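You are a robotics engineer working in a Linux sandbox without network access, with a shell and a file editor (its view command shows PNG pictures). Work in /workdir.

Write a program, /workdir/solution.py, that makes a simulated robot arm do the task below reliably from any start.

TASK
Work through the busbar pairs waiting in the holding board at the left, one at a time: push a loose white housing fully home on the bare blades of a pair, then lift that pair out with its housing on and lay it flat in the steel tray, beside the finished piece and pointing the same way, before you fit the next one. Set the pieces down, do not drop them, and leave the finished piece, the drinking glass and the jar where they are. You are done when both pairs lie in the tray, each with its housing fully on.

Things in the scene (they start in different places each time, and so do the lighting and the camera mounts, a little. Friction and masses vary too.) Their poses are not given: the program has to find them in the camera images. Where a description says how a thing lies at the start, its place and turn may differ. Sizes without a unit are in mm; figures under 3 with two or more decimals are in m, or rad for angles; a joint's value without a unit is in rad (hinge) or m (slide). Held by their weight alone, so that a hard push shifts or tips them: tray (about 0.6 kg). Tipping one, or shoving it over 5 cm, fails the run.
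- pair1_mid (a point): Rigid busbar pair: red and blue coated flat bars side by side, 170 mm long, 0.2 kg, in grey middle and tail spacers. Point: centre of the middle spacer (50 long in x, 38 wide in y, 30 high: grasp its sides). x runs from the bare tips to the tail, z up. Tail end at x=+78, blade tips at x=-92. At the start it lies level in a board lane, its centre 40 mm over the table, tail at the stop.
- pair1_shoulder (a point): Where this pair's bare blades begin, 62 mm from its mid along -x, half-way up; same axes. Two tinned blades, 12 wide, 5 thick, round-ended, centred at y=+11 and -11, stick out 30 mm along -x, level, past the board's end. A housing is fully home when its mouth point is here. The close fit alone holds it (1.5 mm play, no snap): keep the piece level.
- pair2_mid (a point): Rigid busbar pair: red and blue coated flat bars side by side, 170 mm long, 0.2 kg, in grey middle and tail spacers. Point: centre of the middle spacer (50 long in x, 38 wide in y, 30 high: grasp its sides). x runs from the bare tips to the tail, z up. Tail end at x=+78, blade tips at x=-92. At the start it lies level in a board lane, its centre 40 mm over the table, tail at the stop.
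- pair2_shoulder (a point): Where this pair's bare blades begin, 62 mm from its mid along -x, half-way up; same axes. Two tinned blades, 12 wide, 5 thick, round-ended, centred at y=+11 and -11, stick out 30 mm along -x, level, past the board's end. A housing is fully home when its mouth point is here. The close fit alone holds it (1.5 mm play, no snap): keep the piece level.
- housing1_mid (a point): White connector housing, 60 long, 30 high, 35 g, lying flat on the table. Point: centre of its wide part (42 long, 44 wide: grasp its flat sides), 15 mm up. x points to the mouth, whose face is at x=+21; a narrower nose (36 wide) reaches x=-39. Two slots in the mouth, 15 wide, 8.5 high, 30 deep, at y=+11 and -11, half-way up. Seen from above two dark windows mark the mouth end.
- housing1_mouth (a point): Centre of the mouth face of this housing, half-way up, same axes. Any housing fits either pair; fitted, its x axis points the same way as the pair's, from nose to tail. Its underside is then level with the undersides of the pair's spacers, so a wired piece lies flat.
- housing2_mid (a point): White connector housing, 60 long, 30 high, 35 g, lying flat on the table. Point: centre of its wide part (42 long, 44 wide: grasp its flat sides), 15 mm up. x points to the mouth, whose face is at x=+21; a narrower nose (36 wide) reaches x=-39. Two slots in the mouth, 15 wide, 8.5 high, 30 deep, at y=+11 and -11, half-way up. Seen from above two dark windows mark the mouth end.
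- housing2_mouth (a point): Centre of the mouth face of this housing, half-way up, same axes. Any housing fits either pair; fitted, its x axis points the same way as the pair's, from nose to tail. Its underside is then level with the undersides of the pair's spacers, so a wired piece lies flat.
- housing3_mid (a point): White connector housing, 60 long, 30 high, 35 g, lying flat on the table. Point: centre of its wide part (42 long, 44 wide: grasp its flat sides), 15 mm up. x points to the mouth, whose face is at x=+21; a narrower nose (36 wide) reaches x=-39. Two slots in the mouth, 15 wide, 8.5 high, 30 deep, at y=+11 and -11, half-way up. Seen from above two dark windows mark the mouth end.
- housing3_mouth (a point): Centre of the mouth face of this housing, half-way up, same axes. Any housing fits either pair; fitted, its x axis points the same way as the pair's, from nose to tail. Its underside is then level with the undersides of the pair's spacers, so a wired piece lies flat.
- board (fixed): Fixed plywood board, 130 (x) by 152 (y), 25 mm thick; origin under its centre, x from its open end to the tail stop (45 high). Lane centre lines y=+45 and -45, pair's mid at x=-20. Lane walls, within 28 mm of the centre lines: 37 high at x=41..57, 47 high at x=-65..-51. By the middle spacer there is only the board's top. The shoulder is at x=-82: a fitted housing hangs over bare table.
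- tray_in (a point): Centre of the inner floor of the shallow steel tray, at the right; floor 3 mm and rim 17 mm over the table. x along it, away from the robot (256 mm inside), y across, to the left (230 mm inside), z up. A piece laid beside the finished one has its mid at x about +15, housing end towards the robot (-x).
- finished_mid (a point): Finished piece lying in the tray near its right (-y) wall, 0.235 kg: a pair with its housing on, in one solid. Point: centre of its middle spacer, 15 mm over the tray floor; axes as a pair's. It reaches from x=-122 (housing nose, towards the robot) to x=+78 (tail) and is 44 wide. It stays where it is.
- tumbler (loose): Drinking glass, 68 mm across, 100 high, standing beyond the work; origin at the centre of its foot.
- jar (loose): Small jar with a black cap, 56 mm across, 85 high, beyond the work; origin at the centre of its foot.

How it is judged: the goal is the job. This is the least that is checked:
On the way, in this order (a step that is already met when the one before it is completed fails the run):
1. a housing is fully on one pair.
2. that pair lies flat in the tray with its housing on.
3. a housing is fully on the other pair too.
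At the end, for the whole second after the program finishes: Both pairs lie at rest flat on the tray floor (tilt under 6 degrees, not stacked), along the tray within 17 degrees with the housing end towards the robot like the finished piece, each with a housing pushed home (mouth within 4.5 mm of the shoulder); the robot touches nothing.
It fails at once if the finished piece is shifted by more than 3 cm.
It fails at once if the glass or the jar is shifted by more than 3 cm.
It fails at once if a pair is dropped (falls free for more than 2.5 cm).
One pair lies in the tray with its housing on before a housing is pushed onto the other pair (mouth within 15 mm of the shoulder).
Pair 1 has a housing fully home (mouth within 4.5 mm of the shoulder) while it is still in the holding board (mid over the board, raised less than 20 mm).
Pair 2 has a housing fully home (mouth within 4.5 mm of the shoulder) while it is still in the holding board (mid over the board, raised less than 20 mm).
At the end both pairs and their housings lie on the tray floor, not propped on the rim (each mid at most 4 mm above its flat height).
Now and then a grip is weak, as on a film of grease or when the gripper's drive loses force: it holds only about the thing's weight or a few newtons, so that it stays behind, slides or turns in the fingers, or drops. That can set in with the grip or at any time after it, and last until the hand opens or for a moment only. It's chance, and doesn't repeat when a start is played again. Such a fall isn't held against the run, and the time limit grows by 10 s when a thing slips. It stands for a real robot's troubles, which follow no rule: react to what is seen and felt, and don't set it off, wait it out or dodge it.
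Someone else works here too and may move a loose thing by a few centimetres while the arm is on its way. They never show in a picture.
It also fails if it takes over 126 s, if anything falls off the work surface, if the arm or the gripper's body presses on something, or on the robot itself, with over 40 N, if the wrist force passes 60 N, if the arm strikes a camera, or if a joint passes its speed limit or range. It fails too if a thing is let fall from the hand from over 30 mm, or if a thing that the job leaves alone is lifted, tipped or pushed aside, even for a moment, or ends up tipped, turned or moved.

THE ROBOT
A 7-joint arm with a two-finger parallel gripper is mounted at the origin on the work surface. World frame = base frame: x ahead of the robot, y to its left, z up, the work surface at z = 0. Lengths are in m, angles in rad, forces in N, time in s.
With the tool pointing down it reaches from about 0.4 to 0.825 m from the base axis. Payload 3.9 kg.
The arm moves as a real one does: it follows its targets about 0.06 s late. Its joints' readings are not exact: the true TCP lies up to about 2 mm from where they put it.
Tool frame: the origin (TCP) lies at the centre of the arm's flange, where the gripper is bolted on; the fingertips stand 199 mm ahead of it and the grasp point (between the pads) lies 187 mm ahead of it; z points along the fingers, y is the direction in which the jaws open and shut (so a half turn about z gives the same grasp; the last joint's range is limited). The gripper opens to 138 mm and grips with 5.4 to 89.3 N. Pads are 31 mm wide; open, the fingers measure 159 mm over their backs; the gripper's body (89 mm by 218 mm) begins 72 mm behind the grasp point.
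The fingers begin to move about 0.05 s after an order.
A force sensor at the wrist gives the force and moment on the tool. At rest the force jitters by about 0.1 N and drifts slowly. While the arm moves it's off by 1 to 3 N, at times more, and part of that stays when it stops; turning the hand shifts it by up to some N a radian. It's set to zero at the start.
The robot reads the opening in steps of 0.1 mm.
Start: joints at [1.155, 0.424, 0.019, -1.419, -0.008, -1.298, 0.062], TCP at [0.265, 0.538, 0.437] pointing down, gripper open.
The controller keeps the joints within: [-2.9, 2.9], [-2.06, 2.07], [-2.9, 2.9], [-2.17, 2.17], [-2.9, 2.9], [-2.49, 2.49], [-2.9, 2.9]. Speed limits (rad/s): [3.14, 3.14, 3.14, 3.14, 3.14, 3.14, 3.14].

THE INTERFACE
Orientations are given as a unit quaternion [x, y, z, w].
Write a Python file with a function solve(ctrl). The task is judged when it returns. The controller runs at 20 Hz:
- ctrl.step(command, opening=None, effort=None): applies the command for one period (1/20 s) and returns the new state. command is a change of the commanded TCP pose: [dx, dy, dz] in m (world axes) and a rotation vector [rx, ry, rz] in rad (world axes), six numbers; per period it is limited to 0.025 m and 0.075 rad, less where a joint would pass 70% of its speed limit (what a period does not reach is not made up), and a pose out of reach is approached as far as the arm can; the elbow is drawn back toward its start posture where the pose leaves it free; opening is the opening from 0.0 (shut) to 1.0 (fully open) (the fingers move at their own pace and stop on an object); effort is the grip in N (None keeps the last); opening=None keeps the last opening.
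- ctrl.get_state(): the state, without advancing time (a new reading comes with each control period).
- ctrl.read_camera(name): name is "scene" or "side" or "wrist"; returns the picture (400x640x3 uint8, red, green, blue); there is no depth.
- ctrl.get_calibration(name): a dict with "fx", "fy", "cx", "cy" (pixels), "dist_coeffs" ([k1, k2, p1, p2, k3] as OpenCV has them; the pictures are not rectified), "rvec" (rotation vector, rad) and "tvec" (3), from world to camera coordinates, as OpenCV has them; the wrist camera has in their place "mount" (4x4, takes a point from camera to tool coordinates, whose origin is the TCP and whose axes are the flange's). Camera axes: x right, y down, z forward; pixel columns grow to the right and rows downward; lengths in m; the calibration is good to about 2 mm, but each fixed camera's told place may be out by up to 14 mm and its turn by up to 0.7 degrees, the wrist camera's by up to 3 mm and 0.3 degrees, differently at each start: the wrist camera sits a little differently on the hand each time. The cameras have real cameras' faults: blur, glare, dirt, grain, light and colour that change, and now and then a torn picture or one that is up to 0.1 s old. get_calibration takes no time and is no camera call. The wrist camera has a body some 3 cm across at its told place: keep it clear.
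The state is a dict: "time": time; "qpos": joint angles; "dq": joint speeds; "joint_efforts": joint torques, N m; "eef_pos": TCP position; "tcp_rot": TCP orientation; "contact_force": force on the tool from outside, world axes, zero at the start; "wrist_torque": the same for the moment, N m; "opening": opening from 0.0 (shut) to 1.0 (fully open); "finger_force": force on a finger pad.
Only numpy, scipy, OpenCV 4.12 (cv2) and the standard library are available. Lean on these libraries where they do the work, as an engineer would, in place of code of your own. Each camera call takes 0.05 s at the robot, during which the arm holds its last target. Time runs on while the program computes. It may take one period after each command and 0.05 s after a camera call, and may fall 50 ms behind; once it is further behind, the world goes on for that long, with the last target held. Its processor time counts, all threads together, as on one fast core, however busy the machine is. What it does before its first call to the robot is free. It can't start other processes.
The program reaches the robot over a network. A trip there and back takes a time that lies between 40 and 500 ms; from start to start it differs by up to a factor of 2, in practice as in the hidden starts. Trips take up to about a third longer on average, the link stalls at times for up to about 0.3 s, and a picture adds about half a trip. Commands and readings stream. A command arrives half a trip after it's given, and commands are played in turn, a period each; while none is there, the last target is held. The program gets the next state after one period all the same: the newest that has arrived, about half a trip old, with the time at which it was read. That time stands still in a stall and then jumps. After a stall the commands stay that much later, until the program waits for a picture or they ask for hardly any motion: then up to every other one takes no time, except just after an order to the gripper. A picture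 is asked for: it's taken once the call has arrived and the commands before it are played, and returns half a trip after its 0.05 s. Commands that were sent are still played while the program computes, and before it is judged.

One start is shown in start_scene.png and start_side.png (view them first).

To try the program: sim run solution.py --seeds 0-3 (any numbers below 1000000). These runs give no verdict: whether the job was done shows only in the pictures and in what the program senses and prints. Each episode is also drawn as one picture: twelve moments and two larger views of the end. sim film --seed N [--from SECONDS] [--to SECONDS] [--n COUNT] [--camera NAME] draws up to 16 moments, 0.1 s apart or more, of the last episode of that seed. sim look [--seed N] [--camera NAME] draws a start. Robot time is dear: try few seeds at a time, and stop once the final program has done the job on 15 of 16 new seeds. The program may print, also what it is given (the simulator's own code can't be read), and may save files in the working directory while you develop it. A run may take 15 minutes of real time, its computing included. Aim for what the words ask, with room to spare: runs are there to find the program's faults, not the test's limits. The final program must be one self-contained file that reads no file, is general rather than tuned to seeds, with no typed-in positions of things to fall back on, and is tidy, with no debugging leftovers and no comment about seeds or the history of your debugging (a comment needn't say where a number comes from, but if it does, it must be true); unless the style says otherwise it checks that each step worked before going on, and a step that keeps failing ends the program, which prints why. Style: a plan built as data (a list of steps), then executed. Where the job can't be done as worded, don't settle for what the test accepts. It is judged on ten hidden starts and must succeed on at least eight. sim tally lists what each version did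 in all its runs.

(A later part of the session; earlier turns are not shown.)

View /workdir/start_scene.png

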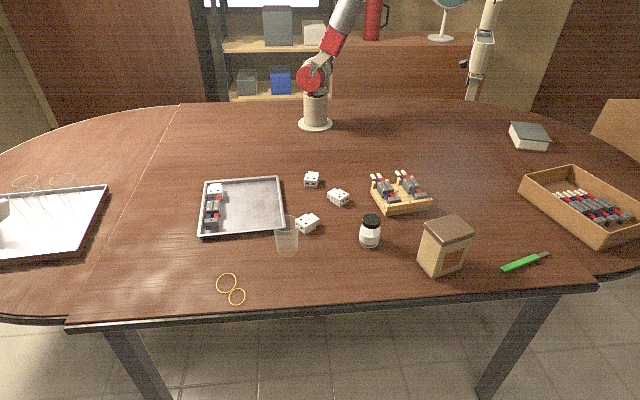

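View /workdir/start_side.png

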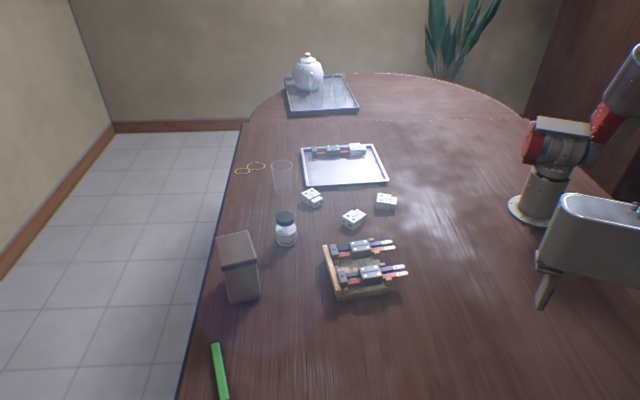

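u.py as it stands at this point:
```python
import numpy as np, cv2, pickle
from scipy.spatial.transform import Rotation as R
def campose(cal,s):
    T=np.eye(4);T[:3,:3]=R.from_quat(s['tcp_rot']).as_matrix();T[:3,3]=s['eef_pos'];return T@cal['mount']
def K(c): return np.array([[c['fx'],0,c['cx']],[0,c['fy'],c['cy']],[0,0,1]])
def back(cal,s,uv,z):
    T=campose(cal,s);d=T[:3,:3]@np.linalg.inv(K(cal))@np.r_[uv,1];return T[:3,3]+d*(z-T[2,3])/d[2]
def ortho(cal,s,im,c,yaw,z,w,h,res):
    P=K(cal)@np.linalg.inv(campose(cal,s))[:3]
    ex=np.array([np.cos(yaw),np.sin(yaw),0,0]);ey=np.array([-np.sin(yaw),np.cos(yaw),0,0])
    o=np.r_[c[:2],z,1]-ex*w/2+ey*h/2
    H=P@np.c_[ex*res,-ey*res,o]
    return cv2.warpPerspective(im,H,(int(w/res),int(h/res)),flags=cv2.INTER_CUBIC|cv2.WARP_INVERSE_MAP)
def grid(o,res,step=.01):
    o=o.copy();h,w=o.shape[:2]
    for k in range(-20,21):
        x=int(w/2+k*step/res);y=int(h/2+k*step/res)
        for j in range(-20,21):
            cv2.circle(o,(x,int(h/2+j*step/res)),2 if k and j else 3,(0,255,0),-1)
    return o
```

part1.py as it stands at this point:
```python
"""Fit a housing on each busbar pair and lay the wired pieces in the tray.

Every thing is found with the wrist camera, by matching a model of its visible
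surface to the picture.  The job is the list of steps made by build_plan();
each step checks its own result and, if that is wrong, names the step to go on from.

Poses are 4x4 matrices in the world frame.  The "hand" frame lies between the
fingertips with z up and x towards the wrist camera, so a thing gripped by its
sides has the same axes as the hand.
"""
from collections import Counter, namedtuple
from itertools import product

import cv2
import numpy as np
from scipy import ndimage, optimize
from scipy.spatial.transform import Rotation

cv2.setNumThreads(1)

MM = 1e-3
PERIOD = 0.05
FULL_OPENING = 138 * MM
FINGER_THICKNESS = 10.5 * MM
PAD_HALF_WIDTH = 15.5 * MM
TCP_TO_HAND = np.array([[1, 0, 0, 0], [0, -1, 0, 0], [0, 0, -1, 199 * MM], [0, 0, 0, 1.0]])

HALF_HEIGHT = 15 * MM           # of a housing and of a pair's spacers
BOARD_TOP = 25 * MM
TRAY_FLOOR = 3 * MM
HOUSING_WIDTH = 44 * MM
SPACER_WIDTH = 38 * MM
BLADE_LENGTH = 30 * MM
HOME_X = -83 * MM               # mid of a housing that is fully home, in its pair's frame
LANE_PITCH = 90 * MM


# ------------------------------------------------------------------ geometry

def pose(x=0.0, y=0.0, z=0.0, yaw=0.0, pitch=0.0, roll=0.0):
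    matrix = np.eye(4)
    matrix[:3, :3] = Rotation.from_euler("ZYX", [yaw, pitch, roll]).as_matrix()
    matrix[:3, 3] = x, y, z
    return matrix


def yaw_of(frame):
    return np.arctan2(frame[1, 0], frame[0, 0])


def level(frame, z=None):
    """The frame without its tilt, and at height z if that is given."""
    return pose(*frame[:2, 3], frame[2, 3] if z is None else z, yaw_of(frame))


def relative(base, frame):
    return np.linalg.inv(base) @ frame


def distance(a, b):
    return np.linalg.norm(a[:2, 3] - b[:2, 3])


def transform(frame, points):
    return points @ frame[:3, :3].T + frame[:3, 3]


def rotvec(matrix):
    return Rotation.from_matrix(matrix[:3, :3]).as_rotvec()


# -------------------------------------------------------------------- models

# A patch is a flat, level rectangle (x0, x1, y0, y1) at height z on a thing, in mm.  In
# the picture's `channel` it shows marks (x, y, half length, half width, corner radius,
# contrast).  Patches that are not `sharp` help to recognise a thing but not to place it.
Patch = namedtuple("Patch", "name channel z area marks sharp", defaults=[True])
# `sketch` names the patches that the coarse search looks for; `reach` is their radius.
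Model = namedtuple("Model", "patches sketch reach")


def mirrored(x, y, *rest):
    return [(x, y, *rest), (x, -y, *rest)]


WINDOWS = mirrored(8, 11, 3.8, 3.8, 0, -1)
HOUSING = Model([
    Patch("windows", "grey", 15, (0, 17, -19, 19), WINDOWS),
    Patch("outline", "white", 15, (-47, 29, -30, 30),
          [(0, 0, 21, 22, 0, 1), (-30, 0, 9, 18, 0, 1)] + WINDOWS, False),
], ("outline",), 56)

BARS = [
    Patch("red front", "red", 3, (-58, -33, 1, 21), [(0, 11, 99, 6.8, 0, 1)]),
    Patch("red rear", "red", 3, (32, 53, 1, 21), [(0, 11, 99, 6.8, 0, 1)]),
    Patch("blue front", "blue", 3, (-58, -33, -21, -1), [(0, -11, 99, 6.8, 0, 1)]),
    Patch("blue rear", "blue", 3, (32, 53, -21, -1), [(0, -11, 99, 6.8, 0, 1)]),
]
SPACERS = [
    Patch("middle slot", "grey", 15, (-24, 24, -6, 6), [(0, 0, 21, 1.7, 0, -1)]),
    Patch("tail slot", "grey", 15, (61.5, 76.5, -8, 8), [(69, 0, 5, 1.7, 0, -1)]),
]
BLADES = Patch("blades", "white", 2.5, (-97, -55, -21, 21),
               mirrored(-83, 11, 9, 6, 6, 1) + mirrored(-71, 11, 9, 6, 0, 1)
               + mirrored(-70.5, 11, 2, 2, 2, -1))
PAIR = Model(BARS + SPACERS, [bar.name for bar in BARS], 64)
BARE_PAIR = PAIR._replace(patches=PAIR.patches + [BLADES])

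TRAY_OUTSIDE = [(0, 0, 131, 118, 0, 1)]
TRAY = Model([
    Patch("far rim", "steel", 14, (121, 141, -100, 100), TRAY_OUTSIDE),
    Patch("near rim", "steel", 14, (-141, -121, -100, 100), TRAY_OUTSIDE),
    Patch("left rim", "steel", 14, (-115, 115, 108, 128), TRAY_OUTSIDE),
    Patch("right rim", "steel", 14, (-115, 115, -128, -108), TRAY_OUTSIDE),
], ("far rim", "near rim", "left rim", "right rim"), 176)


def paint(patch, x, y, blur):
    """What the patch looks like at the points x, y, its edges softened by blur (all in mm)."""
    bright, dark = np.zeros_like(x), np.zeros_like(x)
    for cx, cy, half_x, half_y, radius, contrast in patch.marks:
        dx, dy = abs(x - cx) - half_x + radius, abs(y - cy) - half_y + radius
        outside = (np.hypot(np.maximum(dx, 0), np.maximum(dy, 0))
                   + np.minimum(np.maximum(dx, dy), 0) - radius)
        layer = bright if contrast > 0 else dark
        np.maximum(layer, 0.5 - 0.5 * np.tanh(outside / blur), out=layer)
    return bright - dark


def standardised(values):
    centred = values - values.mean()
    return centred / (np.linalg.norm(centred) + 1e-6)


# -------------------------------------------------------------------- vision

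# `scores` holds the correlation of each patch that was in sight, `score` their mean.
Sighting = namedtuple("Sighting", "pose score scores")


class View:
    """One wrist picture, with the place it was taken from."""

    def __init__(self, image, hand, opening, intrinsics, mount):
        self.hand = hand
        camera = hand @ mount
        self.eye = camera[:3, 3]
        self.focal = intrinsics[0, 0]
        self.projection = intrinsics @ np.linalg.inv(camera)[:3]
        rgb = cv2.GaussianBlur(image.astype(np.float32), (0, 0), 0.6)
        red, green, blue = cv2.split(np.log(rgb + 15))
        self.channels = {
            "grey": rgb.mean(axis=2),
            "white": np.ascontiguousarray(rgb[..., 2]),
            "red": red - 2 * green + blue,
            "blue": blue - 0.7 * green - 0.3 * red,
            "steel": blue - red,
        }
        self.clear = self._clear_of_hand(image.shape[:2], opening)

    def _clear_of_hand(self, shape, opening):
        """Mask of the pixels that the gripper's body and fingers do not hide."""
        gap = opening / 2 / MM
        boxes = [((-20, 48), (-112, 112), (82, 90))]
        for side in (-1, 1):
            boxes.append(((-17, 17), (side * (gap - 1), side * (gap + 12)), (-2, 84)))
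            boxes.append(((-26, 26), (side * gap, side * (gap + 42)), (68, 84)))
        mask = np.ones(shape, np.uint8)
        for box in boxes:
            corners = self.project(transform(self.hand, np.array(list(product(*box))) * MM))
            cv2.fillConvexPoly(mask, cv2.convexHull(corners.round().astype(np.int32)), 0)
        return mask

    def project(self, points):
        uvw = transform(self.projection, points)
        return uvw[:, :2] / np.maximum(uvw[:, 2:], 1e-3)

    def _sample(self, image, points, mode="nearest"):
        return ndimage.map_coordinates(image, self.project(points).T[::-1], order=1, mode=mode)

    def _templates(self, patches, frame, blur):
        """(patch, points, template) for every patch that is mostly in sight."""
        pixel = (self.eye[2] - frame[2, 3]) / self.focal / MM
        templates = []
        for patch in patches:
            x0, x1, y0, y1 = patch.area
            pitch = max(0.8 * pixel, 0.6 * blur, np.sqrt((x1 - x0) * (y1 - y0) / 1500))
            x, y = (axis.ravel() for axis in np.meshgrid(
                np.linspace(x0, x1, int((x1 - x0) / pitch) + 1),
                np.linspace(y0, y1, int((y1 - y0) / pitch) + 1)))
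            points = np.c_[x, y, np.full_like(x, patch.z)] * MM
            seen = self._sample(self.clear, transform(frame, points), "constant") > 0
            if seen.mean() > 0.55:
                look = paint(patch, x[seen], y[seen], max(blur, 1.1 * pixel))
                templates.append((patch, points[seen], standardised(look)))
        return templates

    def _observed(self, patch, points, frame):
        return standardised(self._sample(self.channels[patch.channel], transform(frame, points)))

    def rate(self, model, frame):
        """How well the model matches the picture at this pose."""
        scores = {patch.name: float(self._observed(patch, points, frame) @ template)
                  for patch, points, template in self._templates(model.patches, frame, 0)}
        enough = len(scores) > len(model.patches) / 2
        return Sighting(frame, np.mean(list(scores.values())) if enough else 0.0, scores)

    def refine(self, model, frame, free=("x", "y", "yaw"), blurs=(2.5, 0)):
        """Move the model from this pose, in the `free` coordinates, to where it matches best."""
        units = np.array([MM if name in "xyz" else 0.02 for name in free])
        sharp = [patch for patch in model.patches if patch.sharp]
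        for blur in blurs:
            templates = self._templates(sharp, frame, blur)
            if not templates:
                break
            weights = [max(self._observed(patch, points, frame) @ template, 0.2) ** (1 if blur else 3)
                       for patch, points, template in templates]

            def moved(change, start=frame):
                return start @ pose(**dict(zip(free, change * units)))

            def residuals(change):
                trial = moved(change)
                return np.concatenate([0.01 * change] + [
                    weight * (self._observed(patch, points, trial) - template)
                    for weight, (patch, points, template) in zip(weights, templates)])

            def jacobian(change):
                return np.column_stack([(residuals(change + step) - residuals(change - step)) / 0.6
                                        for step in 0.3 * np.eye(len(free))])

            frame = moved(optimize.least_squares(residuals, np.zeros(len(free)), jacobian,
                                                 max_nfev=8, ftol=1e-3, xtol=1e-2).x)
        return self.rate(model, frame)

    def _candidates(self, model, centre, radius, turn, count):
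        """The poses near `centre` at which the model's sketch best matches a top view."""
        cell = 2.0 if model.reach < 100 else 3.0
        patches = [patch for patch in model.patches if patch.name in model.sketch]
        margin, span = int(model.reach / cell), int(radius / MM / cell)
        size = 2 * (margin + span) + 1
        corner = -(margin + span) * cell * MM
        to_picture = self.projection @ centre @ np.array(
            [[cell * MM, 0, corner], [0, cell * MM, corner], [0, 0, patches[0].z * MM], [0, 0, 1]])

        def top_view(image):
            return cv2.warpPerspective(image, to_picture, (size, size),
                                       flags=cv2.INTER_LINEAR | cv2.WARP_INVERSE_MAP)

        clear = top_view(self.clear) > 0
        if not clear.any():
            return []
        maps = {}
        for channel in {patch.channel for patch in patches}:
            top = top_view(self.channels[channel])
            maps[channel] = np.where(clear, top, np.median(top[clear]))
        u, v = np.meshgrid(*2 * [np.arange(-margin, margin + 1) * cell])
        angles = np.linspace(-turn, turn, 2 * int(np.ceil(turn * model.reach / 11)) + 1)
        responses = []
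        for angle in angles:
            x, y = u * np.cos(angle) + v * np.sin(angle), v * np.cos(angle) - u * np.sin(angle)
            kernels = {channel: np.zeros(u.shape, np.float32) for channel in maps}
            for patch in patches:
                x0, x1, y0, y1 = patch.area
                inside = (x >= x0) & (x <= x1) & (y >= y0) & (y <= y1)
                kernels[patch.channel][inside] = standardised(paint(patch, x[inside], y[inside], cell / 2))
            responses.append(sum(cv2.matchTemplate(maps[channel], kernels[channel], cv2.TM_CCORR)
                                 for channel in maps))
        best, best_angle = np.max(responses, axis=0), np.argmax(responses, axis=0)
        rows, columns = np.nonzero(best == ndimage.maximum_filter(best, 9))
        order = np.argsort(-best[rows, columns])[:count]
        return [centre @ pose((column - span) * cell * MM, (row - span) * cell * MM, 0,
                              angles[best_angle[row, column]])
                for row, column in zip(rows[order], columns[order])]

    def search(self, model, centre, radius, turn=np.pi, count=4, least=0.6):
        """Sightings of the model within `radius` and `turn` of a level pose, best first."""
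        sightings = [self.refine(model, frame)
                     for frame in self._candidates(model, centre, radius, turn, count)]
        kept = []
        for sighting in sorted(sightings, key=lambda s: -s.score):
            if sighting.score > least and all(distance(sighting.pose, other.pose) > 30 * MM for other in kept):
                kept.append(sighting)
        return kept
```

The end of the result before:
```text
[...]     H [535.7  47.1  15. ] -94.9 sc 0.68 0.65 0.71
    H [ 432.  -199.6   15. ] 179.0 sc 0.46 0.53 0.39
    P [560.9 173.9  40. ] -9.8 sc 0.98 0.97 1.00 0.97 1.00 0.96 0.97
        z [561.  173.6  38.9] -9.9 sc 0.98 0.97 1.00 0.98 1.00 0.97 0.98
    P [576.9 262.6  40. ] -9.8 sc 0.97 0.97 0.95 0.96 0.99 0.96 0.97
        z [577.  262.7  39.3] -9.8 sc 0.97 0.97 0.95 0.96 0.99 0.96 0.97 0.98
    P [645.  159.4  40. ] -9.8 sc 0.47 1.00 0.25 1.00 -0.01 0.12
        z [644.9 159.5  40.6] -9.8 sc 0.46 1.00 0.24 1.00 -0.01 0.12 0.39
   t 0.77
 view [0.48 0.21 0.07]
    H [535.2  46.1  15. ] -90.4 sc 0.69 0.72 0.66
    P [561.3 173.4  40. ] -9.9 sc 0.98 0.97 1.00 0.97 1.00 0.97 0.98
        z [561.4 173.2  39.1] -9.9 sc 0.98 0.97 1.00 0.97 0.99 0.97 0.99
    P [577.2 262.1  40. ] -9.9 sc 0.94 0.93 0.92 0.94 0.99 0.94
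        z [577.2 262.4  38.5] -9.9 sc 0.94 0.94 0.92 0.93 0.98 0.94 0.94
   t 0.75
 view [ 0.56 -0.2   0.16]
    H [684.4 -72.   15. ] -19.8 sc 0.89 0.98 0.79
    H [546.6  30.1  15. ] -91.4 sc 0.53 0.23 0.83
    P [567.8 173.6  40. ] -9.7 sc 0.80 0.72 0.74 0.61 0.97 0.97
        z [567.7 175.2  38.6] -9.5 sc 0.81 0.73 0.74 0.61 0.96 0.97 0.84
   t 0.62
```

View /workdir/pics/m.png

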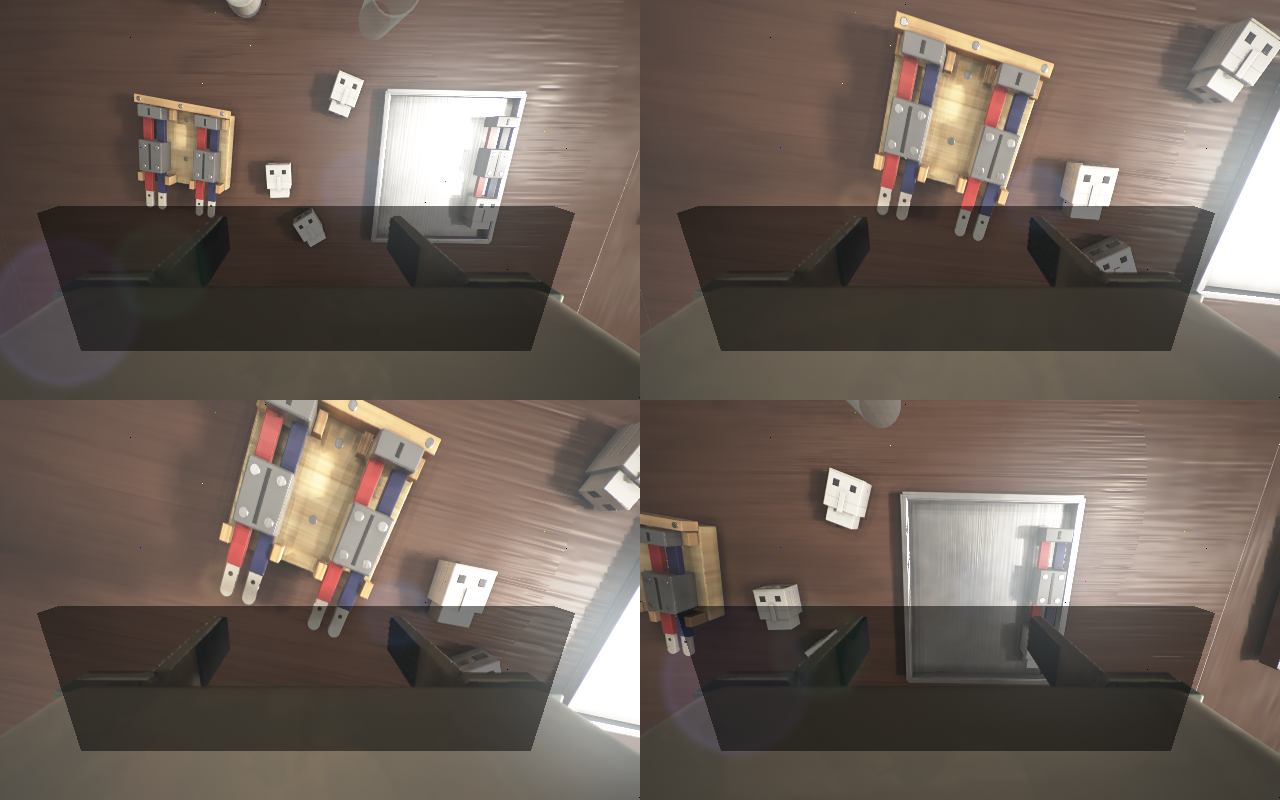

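```bash
cd /workdir; python3 - <<'E'
s=open('part1.py').read()
s=s.replace("boxes = [((-20, 48), (-112, 112), (82, 90))]","boxes = [((-40, 44), (-130, 130), (125, 126))]")
s=s.replace("boxes.append(((-26, 26), (side * gap, side * (gap + 42)), (68, 84)))","boxes.append(((-16, 16), (side * gap, side * (gap + 48)), (80, 84)))")
open('part1.py','w').write(s)
E
OMP_NUM_THREADS=1 python3 tv.py
```

View /workdir/pics/m.png

```text
data/a_57057.pkl
 view [ 0.6  -0.    0.24]
    H [685.9   6.3  15. ] -19.0 sc 0.98 0.98 0.98
    H [591.5  53.2  15. ] -8.3 sc 0.97 0.97 0.96
    H [444.8  33.7  15. ] 51.1 sc 0.95 0.97 0.93
    H [ 578.1 -292.8   15. ] -88.1 sc 0.55 0.61 0.49
    P [571.1 227.5  40. ] -5.4 sc 0.76 0.65 0.63 0.93 0.87 0.83 0.67
        z [570.1 230.2  36.5] -4.7 sc 0.80 0.66 0.60 0.93 0.83 0.89 0.91
    P [578.  317.4  40. ] -6.6 sc 0.67 0.60 0.60 0.80 0.89 0.84 0.28
        z [577.2 319.8  37.3] -6.4 sc 0.65 0.60 0.57 0.81 0.87 0.86 0.38 0.44
    F [ 667.8 -280.2   18. ] 3.9 sc 0.69 0.88 0.89 0.89 0.94 0.31 0.23
        T [ 637.7 -188.1    3. ] 5.5 sc 0.40 0.98 -0.67 0.97 0.32 [ 21.2 -94.5]
   t 0.78
 view [0.56 0.2  0.13]
    H [589.7  52.1  15. ] -8.7 sc 0.97 0.99 0.95
    H [683.9   5.1  15. ] -19.1 sc 0.96 0.98 0.94
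    H [511.8 -98.6  15. ] -171.9 sc 0.48 0.51 0.46
    P [568.6 226.4  40. ] -4.6 sc 0.94 0.98 0.98 0.99 0.99 0.83 0.90
        z [568.9 226.8  36.5] -4.4 sc 0.96 0.97 0.97 0.99 0.99 0.93 0.95 0.95
    P [576.1 315.5  40. ] -4.7 sc 0.84 0.75 0.74 0.92 0.95 0.83 0.87
        z [576.1 316.9  36.8] -4.2 sc 0.86 0.77 0.69 0.91 0.92 0.85 0.92 0.92
    P [485.9 232.7  40. ] -4.0 sc 0.78 0.97 0.99 0.38 0.80
        z [485.6 232.8  39.1] -4.0 sc 0.78 0.97 0.99 0.37 0.80
    P [493.2 321.1  40. ] -3.1 sc 0.56 0.73 0.95 -0.21 0.78
        z [489.7 324.8  30.1] -2.3 sc 0.59 0.75 0.95 -0.14 0.79
   t 0.79
 view [0.52 0.2  0.08]
    H [589.8  50.   15. ] -8.8 sc 0.97 0.99 0.95
    H [684.3   2.4  15. ] -19.4 sc 0.92 0.98 0.86
    H [511.1 -97.5  15. ] -172.2 sc 0.45 0.41 0.49
    P [567.6 225.1  40. ] -4.5 sc 0.88 0.97 0.97 0.97 0.98 0.65 0.72
        z [569.9 225.3  38.4] -4.5 sc 0.94 0.97 0.96 0.97 0.98 0.79 0.97 0.97
    P [577.1 315.1  40. ] -4.8 sc 0.85 0.59 0.84 0.85 0.95 0.92 0.95
        z [577.2 315.2  39.4] -4.4 sc 0.86 0.62 0.83 0.85 0.95 0.89 0.97 0.92
    P [487.7 230.8  40. ] -3.5 sc 0.73 0.97 0.98 0.38 0.61
        z [485.9 231.4  34.2] -3.0 sc 0.74 0.97 0.98 0.37 0.62
    P [654.1 218.6  40. ] -4.2 sc 0.54 0.96 0.98 0.10 0.12
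        z [654.1 218.6  37.9] -4.5 sc 0.39 0.97 -0.08 0.98 0.07 0.12 0.26
   t 0.83
 view [ 0.55 -0.    0.1 ]
    H [689.2   7.9  15. ] -18.8 sc 0.98 0.99 0.97
    H [594.4  54.6  15. ] -8.3 sc 0.94 0.95 0.93
    H [ 584.  -290.6   15. ] 4.1 sc 0.90 0.97 0.82
    P [490.6 238.3  40. ] -6.2 sc 0.52 0.58 0.85 -0.17 0.81
        z [486.  247.5  29.1] -4.5 sc 0.53 0.62 0.89 -0.23 0.83
    P [576.7 228.1  40. ] -7.5 sc 0.46 0.56 0.58 0.81 0.65 0.44 -0.27
        z [573.9 227.4  41.8] -6.8 sc 0.54 0.58 0.60 0.77 0.63 0.87 -0.00 0.32
    F [ 673.  -279.3   18. ] 3.3 sc 0.69 0.53 0.70 0.86 0.94 0.42
        T [ 627.  -188.2    3. ] 5.8 sc 0.74 0.97 0.94 0.31 [ 36.5 -95.2]
   t 0.83
 view [ 0.6  -0.    0.07]
    H [688.2  10.1  15. ] -18.6 sc 0.94 0.97 0.91
    H [ 583.4 -288.9   15. ] 4.3 sc 0.89 0.97 0.82
    P [564.8 231.9  40. ] -4.4 sc 0.60 0.61 0.49 0.90 0.40
        z [564.  233.2  39. ] -4.5 sc 0.59 0.61 0.50 0.90 0.37
    F [ 669.3 -275.4   18. ] 1.5 sc 0.54 0.59 0.68 0.56 0.92 -0.03 0.52
        T [ 640.9 -184.5    3. ] 5.7 sc 0.74 0.98 0.95 0.29 [ 19.2 -93.3]
   t 0.89
 view [ 0.58 -0.22  0.16]
    H [ 585.5 -291.    15. ] 3.9 sc 0.87 0.99 0.75
    H [691.7   4.4  15. ] -18.8 sc 0.86 0.98 0.74
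    H [597.1  51.3  15. ] -8.5 sc 0.85 0.98 0.73
    F [ 668.4 -284.5   18. ] 4.1 sc 0.94 0.95 0.95 0.93 0.97 0.93 0.92
        T [ 643.6 -191.6    3. ] 5.8 sc 0.57 0.98 0.04 0.99 0.26 [ 15.4 -94.9]
   t 0.78
data/a_73905.pkl
 view [ 0.6  -0.    0.24]
    H [641.3  29.3  15. ] -10.2 sc 0.95 0.94 0.95
    H [633.1 -68.   15. ] -33.0 sc 0.93 0.93 0.93
    H [481.  -90.6  15. ] -31.3 sc 0.89 0.95 0.82
    P [553.9 223.3  40. ] -11.6 sc 0.83 0.74 0.66 0.90 0.93 0.92
        z [554.3 222.6  41.4] -11.7 sc 0.83 0.73 0.65 0.90 0.94 0.92
    P [572.6 312.8  40. ] -11.9 sc 0.77 0.62 0.57 0.82 0.72 0.95 0.93
        z [573.  310.1  42.8] -11.7 sc 0.80 0.66 0.57 0.81 0.78 0.93 0.92 0.91
    P [489.8 329.6  40. ] -11.3 sc 0.47 0.06 0.59 0.88 -0.09 0.89
        z [487.2 334.7  33.4] -10.7 sc 0.45 0.08 0.59 0.36 0.89 -0.09 0.89
   t 0.75
 view [0.56 0.2  0.13]
    H [640.1  27.4  15. ] -11.6 sc 0.91 0.94 0.88
    H [479.9 -92.6  15. ] -31.4 sc 0.90 0.94 0.87
    H [651.4 282.7  15. ] -89.7 sc 0.45 0.42 0.49
    P [553.2 220.5  40. ] -12.0 sc 0.96 0.89 0.98 0.98 0.97 0.97 0.95
        z [553.1 220.5  40. ] -11.9 sc 0.95 0.89 0.98 0.98 0.97 0.97 0.96 0.89
    P [572. 309.  40.] -11.8 sc 0.90 0.85 0.70 0.94 0.96 0.95 0.97
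        z [572.1 308.6  41. ] -11.8 sc 0.90 0.85 0.70 0.95 0.97 0.95 0.96 0.89
   t 0.77
 view [0.52 0.19 0.08]
    H [478.9 -95.7  15. ] -31.9 sc 0.89 0.95 0.84
    H [640.5  24.7  15. ] -11.9 sc 0.88 0.90 0.85
    H [655.1 283.3  15. ] -89.9 sc 0.46 0.45 0.46
    P [553.6 219.5  40. ] -12.0 sc 0.97 0.96 0.98 0.97 0.96 0.97
        z [553.5 219.3  42.5] -12.0 sc 0.97 0.96 0.99 0.97 0.97 0.96 0.95
    P [575.7 308.   40. ] -12.4 sc 0.68 0.49 0.63 0.91 0.93 0.68 0.45
        z [572.8 306.8  44.7] -12.1 sc 0.81 0.49 0.49 0.93 0.93 0.96 0.92 0.96
   t 0.85
 view [ 0.55 -0.    0.1 ]
    H [636.3 -67.8  15. ] -33.5 sc 0.97 0.99 0.96
    H [644.5  30.3  15. ] -11.0 sc 0.97 0.99 0.96
    P [556.1 226.   40. ] -11.8 sc 0.76 0.64 0.62 0.81 0.58 0.96 0.97
        z [556.4 223.6  42.3] -11.6 sc 0.79 0.68 0.62 0.77 0.58 0.96 0.97 0.95
    P [570.8 313.3  40. ] -16.4 sc 0.51 0.41 0.92 0.63 0.54 0.08
        z [571.4 314.5  38.1] -14.8 sc 0.48 0.36 0.93 0.36 0.56 -0.24 0.89
   t 0.73
 view [ 0.6  -0.01  0.07]
    H [643.3  26.3  15. ] -11.2 sc 0.95 0.97 0.94
    H [634.7 -71.5  15. ] -33.8 sc 0.94 0.96 0.92
   t 0.67
 view [ 0.58 -0.22  0.16]
    H [648.2  32.1  15. ] -11.0 sc 0.83 0.94 0.71
    H [640.3 -66.3  15. ] -33.0 sc 0.80 0.91 0.69
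    H [ 671.4 -189.2   15. ] 8.5 sc 0.50 0.56 0.43
   t 0.65
data/a_98753.pkl
 view [ 0.6  -0.    0.24]
    H [639.6  37.3  15. ] -28.3 sc 0.98 0.98 0.98
    H [653.5 -73.2  15. ] -8.8 sc 0.98 0.98 0.98
    H [459.1  46.5  15. ] 48.6 sc 0.97 0.97 0.96
    P [572.5 146.2  40. ] 14.6 sc 0.93 0.96 0.89 0.97 0.95 0.86
        z [572.6 145.9  40.8] 14.8 sc 0.94 0.95 0.89 0.96 0.96 0.88 0.97
    P [549.3 233.6  40. ] 14.6 sc 0.92 0.94 0.95 0.95 0.85
        z [549.3 233.7  40. ] 14.7 sc 0.92 0.94 0.95 0.95 0.86
   t 0.68
 view [0.56 0.2  0.13]
    H [637.5  35.   15. ] -28.2 sc 0.97 0.98 0.95
    H [651.1 -74.8  15. ] -9.1 sc 0.94 0.98 0.91
    P [570.6 144.   40. ] 14.6 sc 0.93 0.97 0.93 0.95 0.88
        z [570.7 143.8  40.3] 14.8 sc 0.94 0.97 0.93 0.96 0.88
    P [549.8 230.9  40. ] 15.0 sc 0.89 0.97 0.96 0.92 0.97 0.84 0.67
        z [547.8 230.7  39.2] 15.0 sc 0.95 0.97 0.95 0.92 0.97 0.95 0.94 0.97
   t 0.76
 view [0.52 0.19 0.08]
    H [637.8  31.9  15. ] -28.3 sc 0.94 0.99 0.90
    H [651.4 -78.8  15. ] -9.4 sc 0.90 0.98 0.82
    H [460.7  27.9  15. ] -106.0 sc 0.52 0.40 0.65
    P [548.7 229.9  40. ] 14.7 sc 0.94 0.96 0.96 0.92 0.96 0.93 0.92
        z [548.4 229.4  42.1] 14.7 sc 0.95 0.96 0.96 0.92 0.96 0.96 0.91 0.96
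    P [571.3 142.1  40. ] 14.6 sc 0.93 0.96 0.93 0.94 0.94 0.87
        z [571.1 142.3  41.2] 14.6 sc 0.93 0.96 0.93 0.94 0.95 0.87
   t 0.85
 view [0.55 0.   0.1 ]
    H [656.3 -70.   15. ] -8.7 sc 0.98 0.99 0.97
    H [641.8  40.5  15. ] -27.8 sc 0.97 0.98 0.96
    H [ 578.8 -364.3   15. ] 23.1 sc 0.63 0.58 0.67
    P [578.  150.1  40. ] 15.1 sc 0.79 0.91 0.90 0.85 0.95 0.63 0.49
        z [575.  148.1  41.7] 15.2 sc 0.90 0.90 0.90 0.81 0.93 0.92 0.87 0.97
    P [554.4 237.8  40. ] 14.5 sc 0.74 0.73 0.88 0.77 0.91 0.66 0.52
        z [551.1 235.4  41.2] 15.3 sc 0.84 0.73 0.91 0.67 0.88 0.94 0.93
    P [494.5 126.8  40. ] 16.1 sc 0.59 0.92 0.89 -0.32 0.85
        z [491.9 130.2  34. ] 16.3 sc 0.59 0.91 0.91 -0.33 0.87
   t 0.84
 view [ 0.6  -0.01  0.07]
    H [654.  -73.8  15. ] -9.1 sc 0.97 0.98 0.97
    H [640.1  36.7  15. ] -27.9 sc 0.96 0.96 0.97
    H [625.9 211.2  15. ] 17.4 sc 0.52 0.48 0.56
    P [577.5 145.6  40. ] 15.4 sc 0.67 0.87 0.89 0.48 0.45
        z [576.7 141.5  45.3] 14.5 sc 0.81 0.87 0.89 0.90 0.57
    P [638.6 256.2  40. ] 15.0 sc 0.46 0.82 0.89 -0.03 0.13
        z [639.1 253.7  41.9] 14.8 sc 0.39 0.83 0.89 -0.00 0.14 0.11
   t 0.84
 view [ 0.58 -0.22  0.16]
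    H [657.1 -71.4  15. ] -9.0 sc 0.95 0.98 0.91
    H [643.1  39.   15. ] -27.8 sc 0.87 0.97 0.77
    H [471.1  55.1  15. ] 103.8 sc 0.53 0.44 0.63
    H [ 572.5 -189.3   15. ] 90.7 sc 0.48 0.52 0.44
    P [580.9 148.4  40. ] 13.8 sc 0.72 0.76 0.81 0.62 0.77 0.63
        z [580.2 138.3  47.6] 14.8 sc 0.77 0.78 0.84 0.48 0.76 0.81 0.94
    P [495.9 128.4  40. ] 13.6 sc 0.59 0.70 0.69 0.14 0.84
        z [490.9 142.3  27.5] 15.2 sc 0.55 0.73 0.75 -0.15 0.86
   t 0.74
data/b_59689.pkl
 view [ 0.54 -0.    0.26]
    H [680.7 -72.4  15. ] -20.0 sc 0.97 0.97 0.97
    H [540.9  49.9  15. ] 0.9 sc 0.96 0.98 0.95
    H [445.2  -4.5  15. ] 31.5 sc 0.94 0.97 0.91
    H [ 475.7 -350.7   15. ] -1.5 sc 0.87 0.97 0.76
    P [564. 174.  40.] -9.5 sc 0.89 0.90 0.81 0.87 0.95 0.91 0.89
        z [563.9 174.9  37.7] -9.3 sc 0.90 0.92 0.81 0.86 0.95 0.90 0.90 0.95
    P [580.  262.5  40. ] -9.8 sc 0.83 0.77 0.78 0.74 0.93 0.88 0.86
        z [580.1 262.7  39.7] -9.3 sc 0.84 0.80 0.73 0.73 0.91 0.87 0.93 0.93
    P [481.2 186.4  40. ] -7.8 sc 0.65 0.91 0.89 -0.04 0.85
        z [480.8 187.3  38.3] -8.0 sc 0.65 0.91 0.90 -0.05 0.85
   t 0.66
 view [0.5  0.22 0.1 ]
    H [537.6  49.   15. ] 1.1 sc 0.96 0.98 0.94
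    H [677.9 -73.9  15. ] -19.7 sc 0.89 0.97 0.81
    P [560.9 173.9  40. ] -9.8 sc 0.98 0.97 1.00 0.97 1.00 0.96 0.98
        z [560.9 173.7  39.6] -9.8 sc 0.98 0.97 1.00 0.97 1.00 0.97 0.98 0.98
    P [576.9 262.6  40. ] -9.8 sc 0.97 0.97 0.95 0.96 0.99 0.96 0.97
        z [576.9 262.6  39.7] -9.8 sc 0.97 0.97 0.95 0.96 0.99 0.96 0.97 0.97
    P [645.  159.4  40. ] -9.8 sc 0.47 1.00 0.25 1.00 -0.01 0.12
        z [644.9 159.5  40.6] -9.8 sc 0.46 1.00 0.24 1.00 -0.01 0.12 0.39
   t 0.79
 view [0.48 0.21 0.07]
    H [538.   48.8  15. ] 0.7 sc 0.96 0.97 0.94
    P [561.3 173.4  40. ] -9.9 sc 0.98 0.97 1.00 0.97 1.00 0.97 0.98
        z [561.2 173.4  40. ] -9.9 sc 0.98 0.97 1.00 0.97 0.99 0.97 0.98 0.95
    P [577.2 262.1  40. ] -9.9 sc 0.94 0.93 0.92 0.94 0.99 0.94
        z [577.2 262.4  38.5] -9.9 sc 0.94 0.94 0.92 0.94 0.98 0.94 0.94
   t 0.83
 view [ 0.56 -0.2   0.16]
    H [684.4 -72.   15. ] -19.8 sc 0.89 0.98 0.79
    H [544.9  50.1  15. ] 0.8 sc 0.83 0.98 0.69
    H [ 654.7 -361.6   15. ] -90.7 sc 0.47 0.47 0.46
    P [567.9 173.6  40. ] -9.7 sc 0.75 0.72 0.74 0.51 0.61 0.97 0.97
        z [567.7 176.2  37.9] -9.6 sc 0.75 0.72 0.74 0.51 0.60 0.97 0.97 0.72
   t 0.65
```

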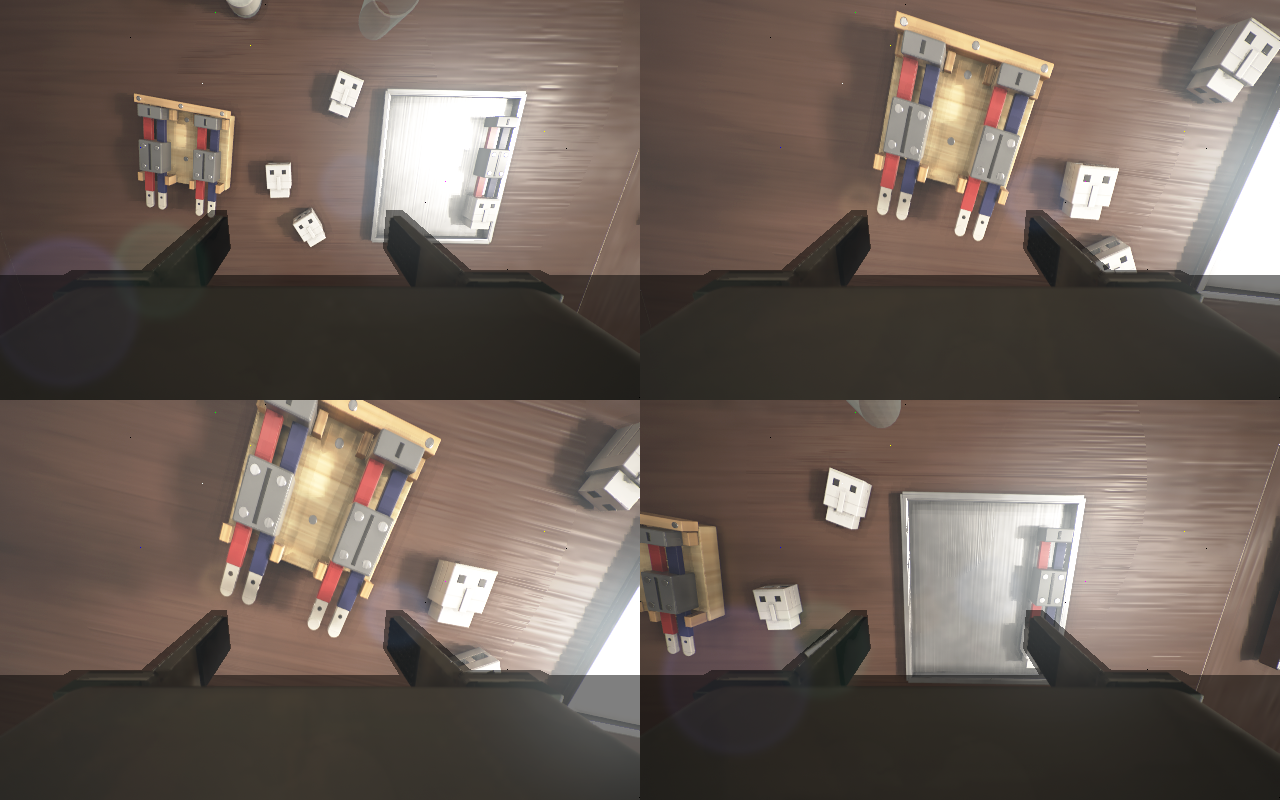

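```bash
cd /workdir; python3 -c "
from u import *
out=[]
for f,i,c0,y in (('a_57057',3,(.643,-.191),.1),('a_57057',8,(.643,-.191),.1),('a_98753',8,(.68,-.27),0),('b_59689',0,(.56,-.26),-.03),('a_73905',3,(.58,-.27),0.05),('a_73905',8,(.58,-.27),0.05)):
  cal,shots,log=pickle.load(open(f'data/{f}.pkl','rb'));c=cal['wrist']
  _,im,s=shots[i];out.append(ortho(c,s,im,np.array(c0),y,.017,.35,.32,.0005))
cv2.imwrite('pics/m.png',np.vstack([np.hstack(out[i:i+2]) for i in (0,2,4)])[...,::-1])
"
```

View /workdir/pics/m.png

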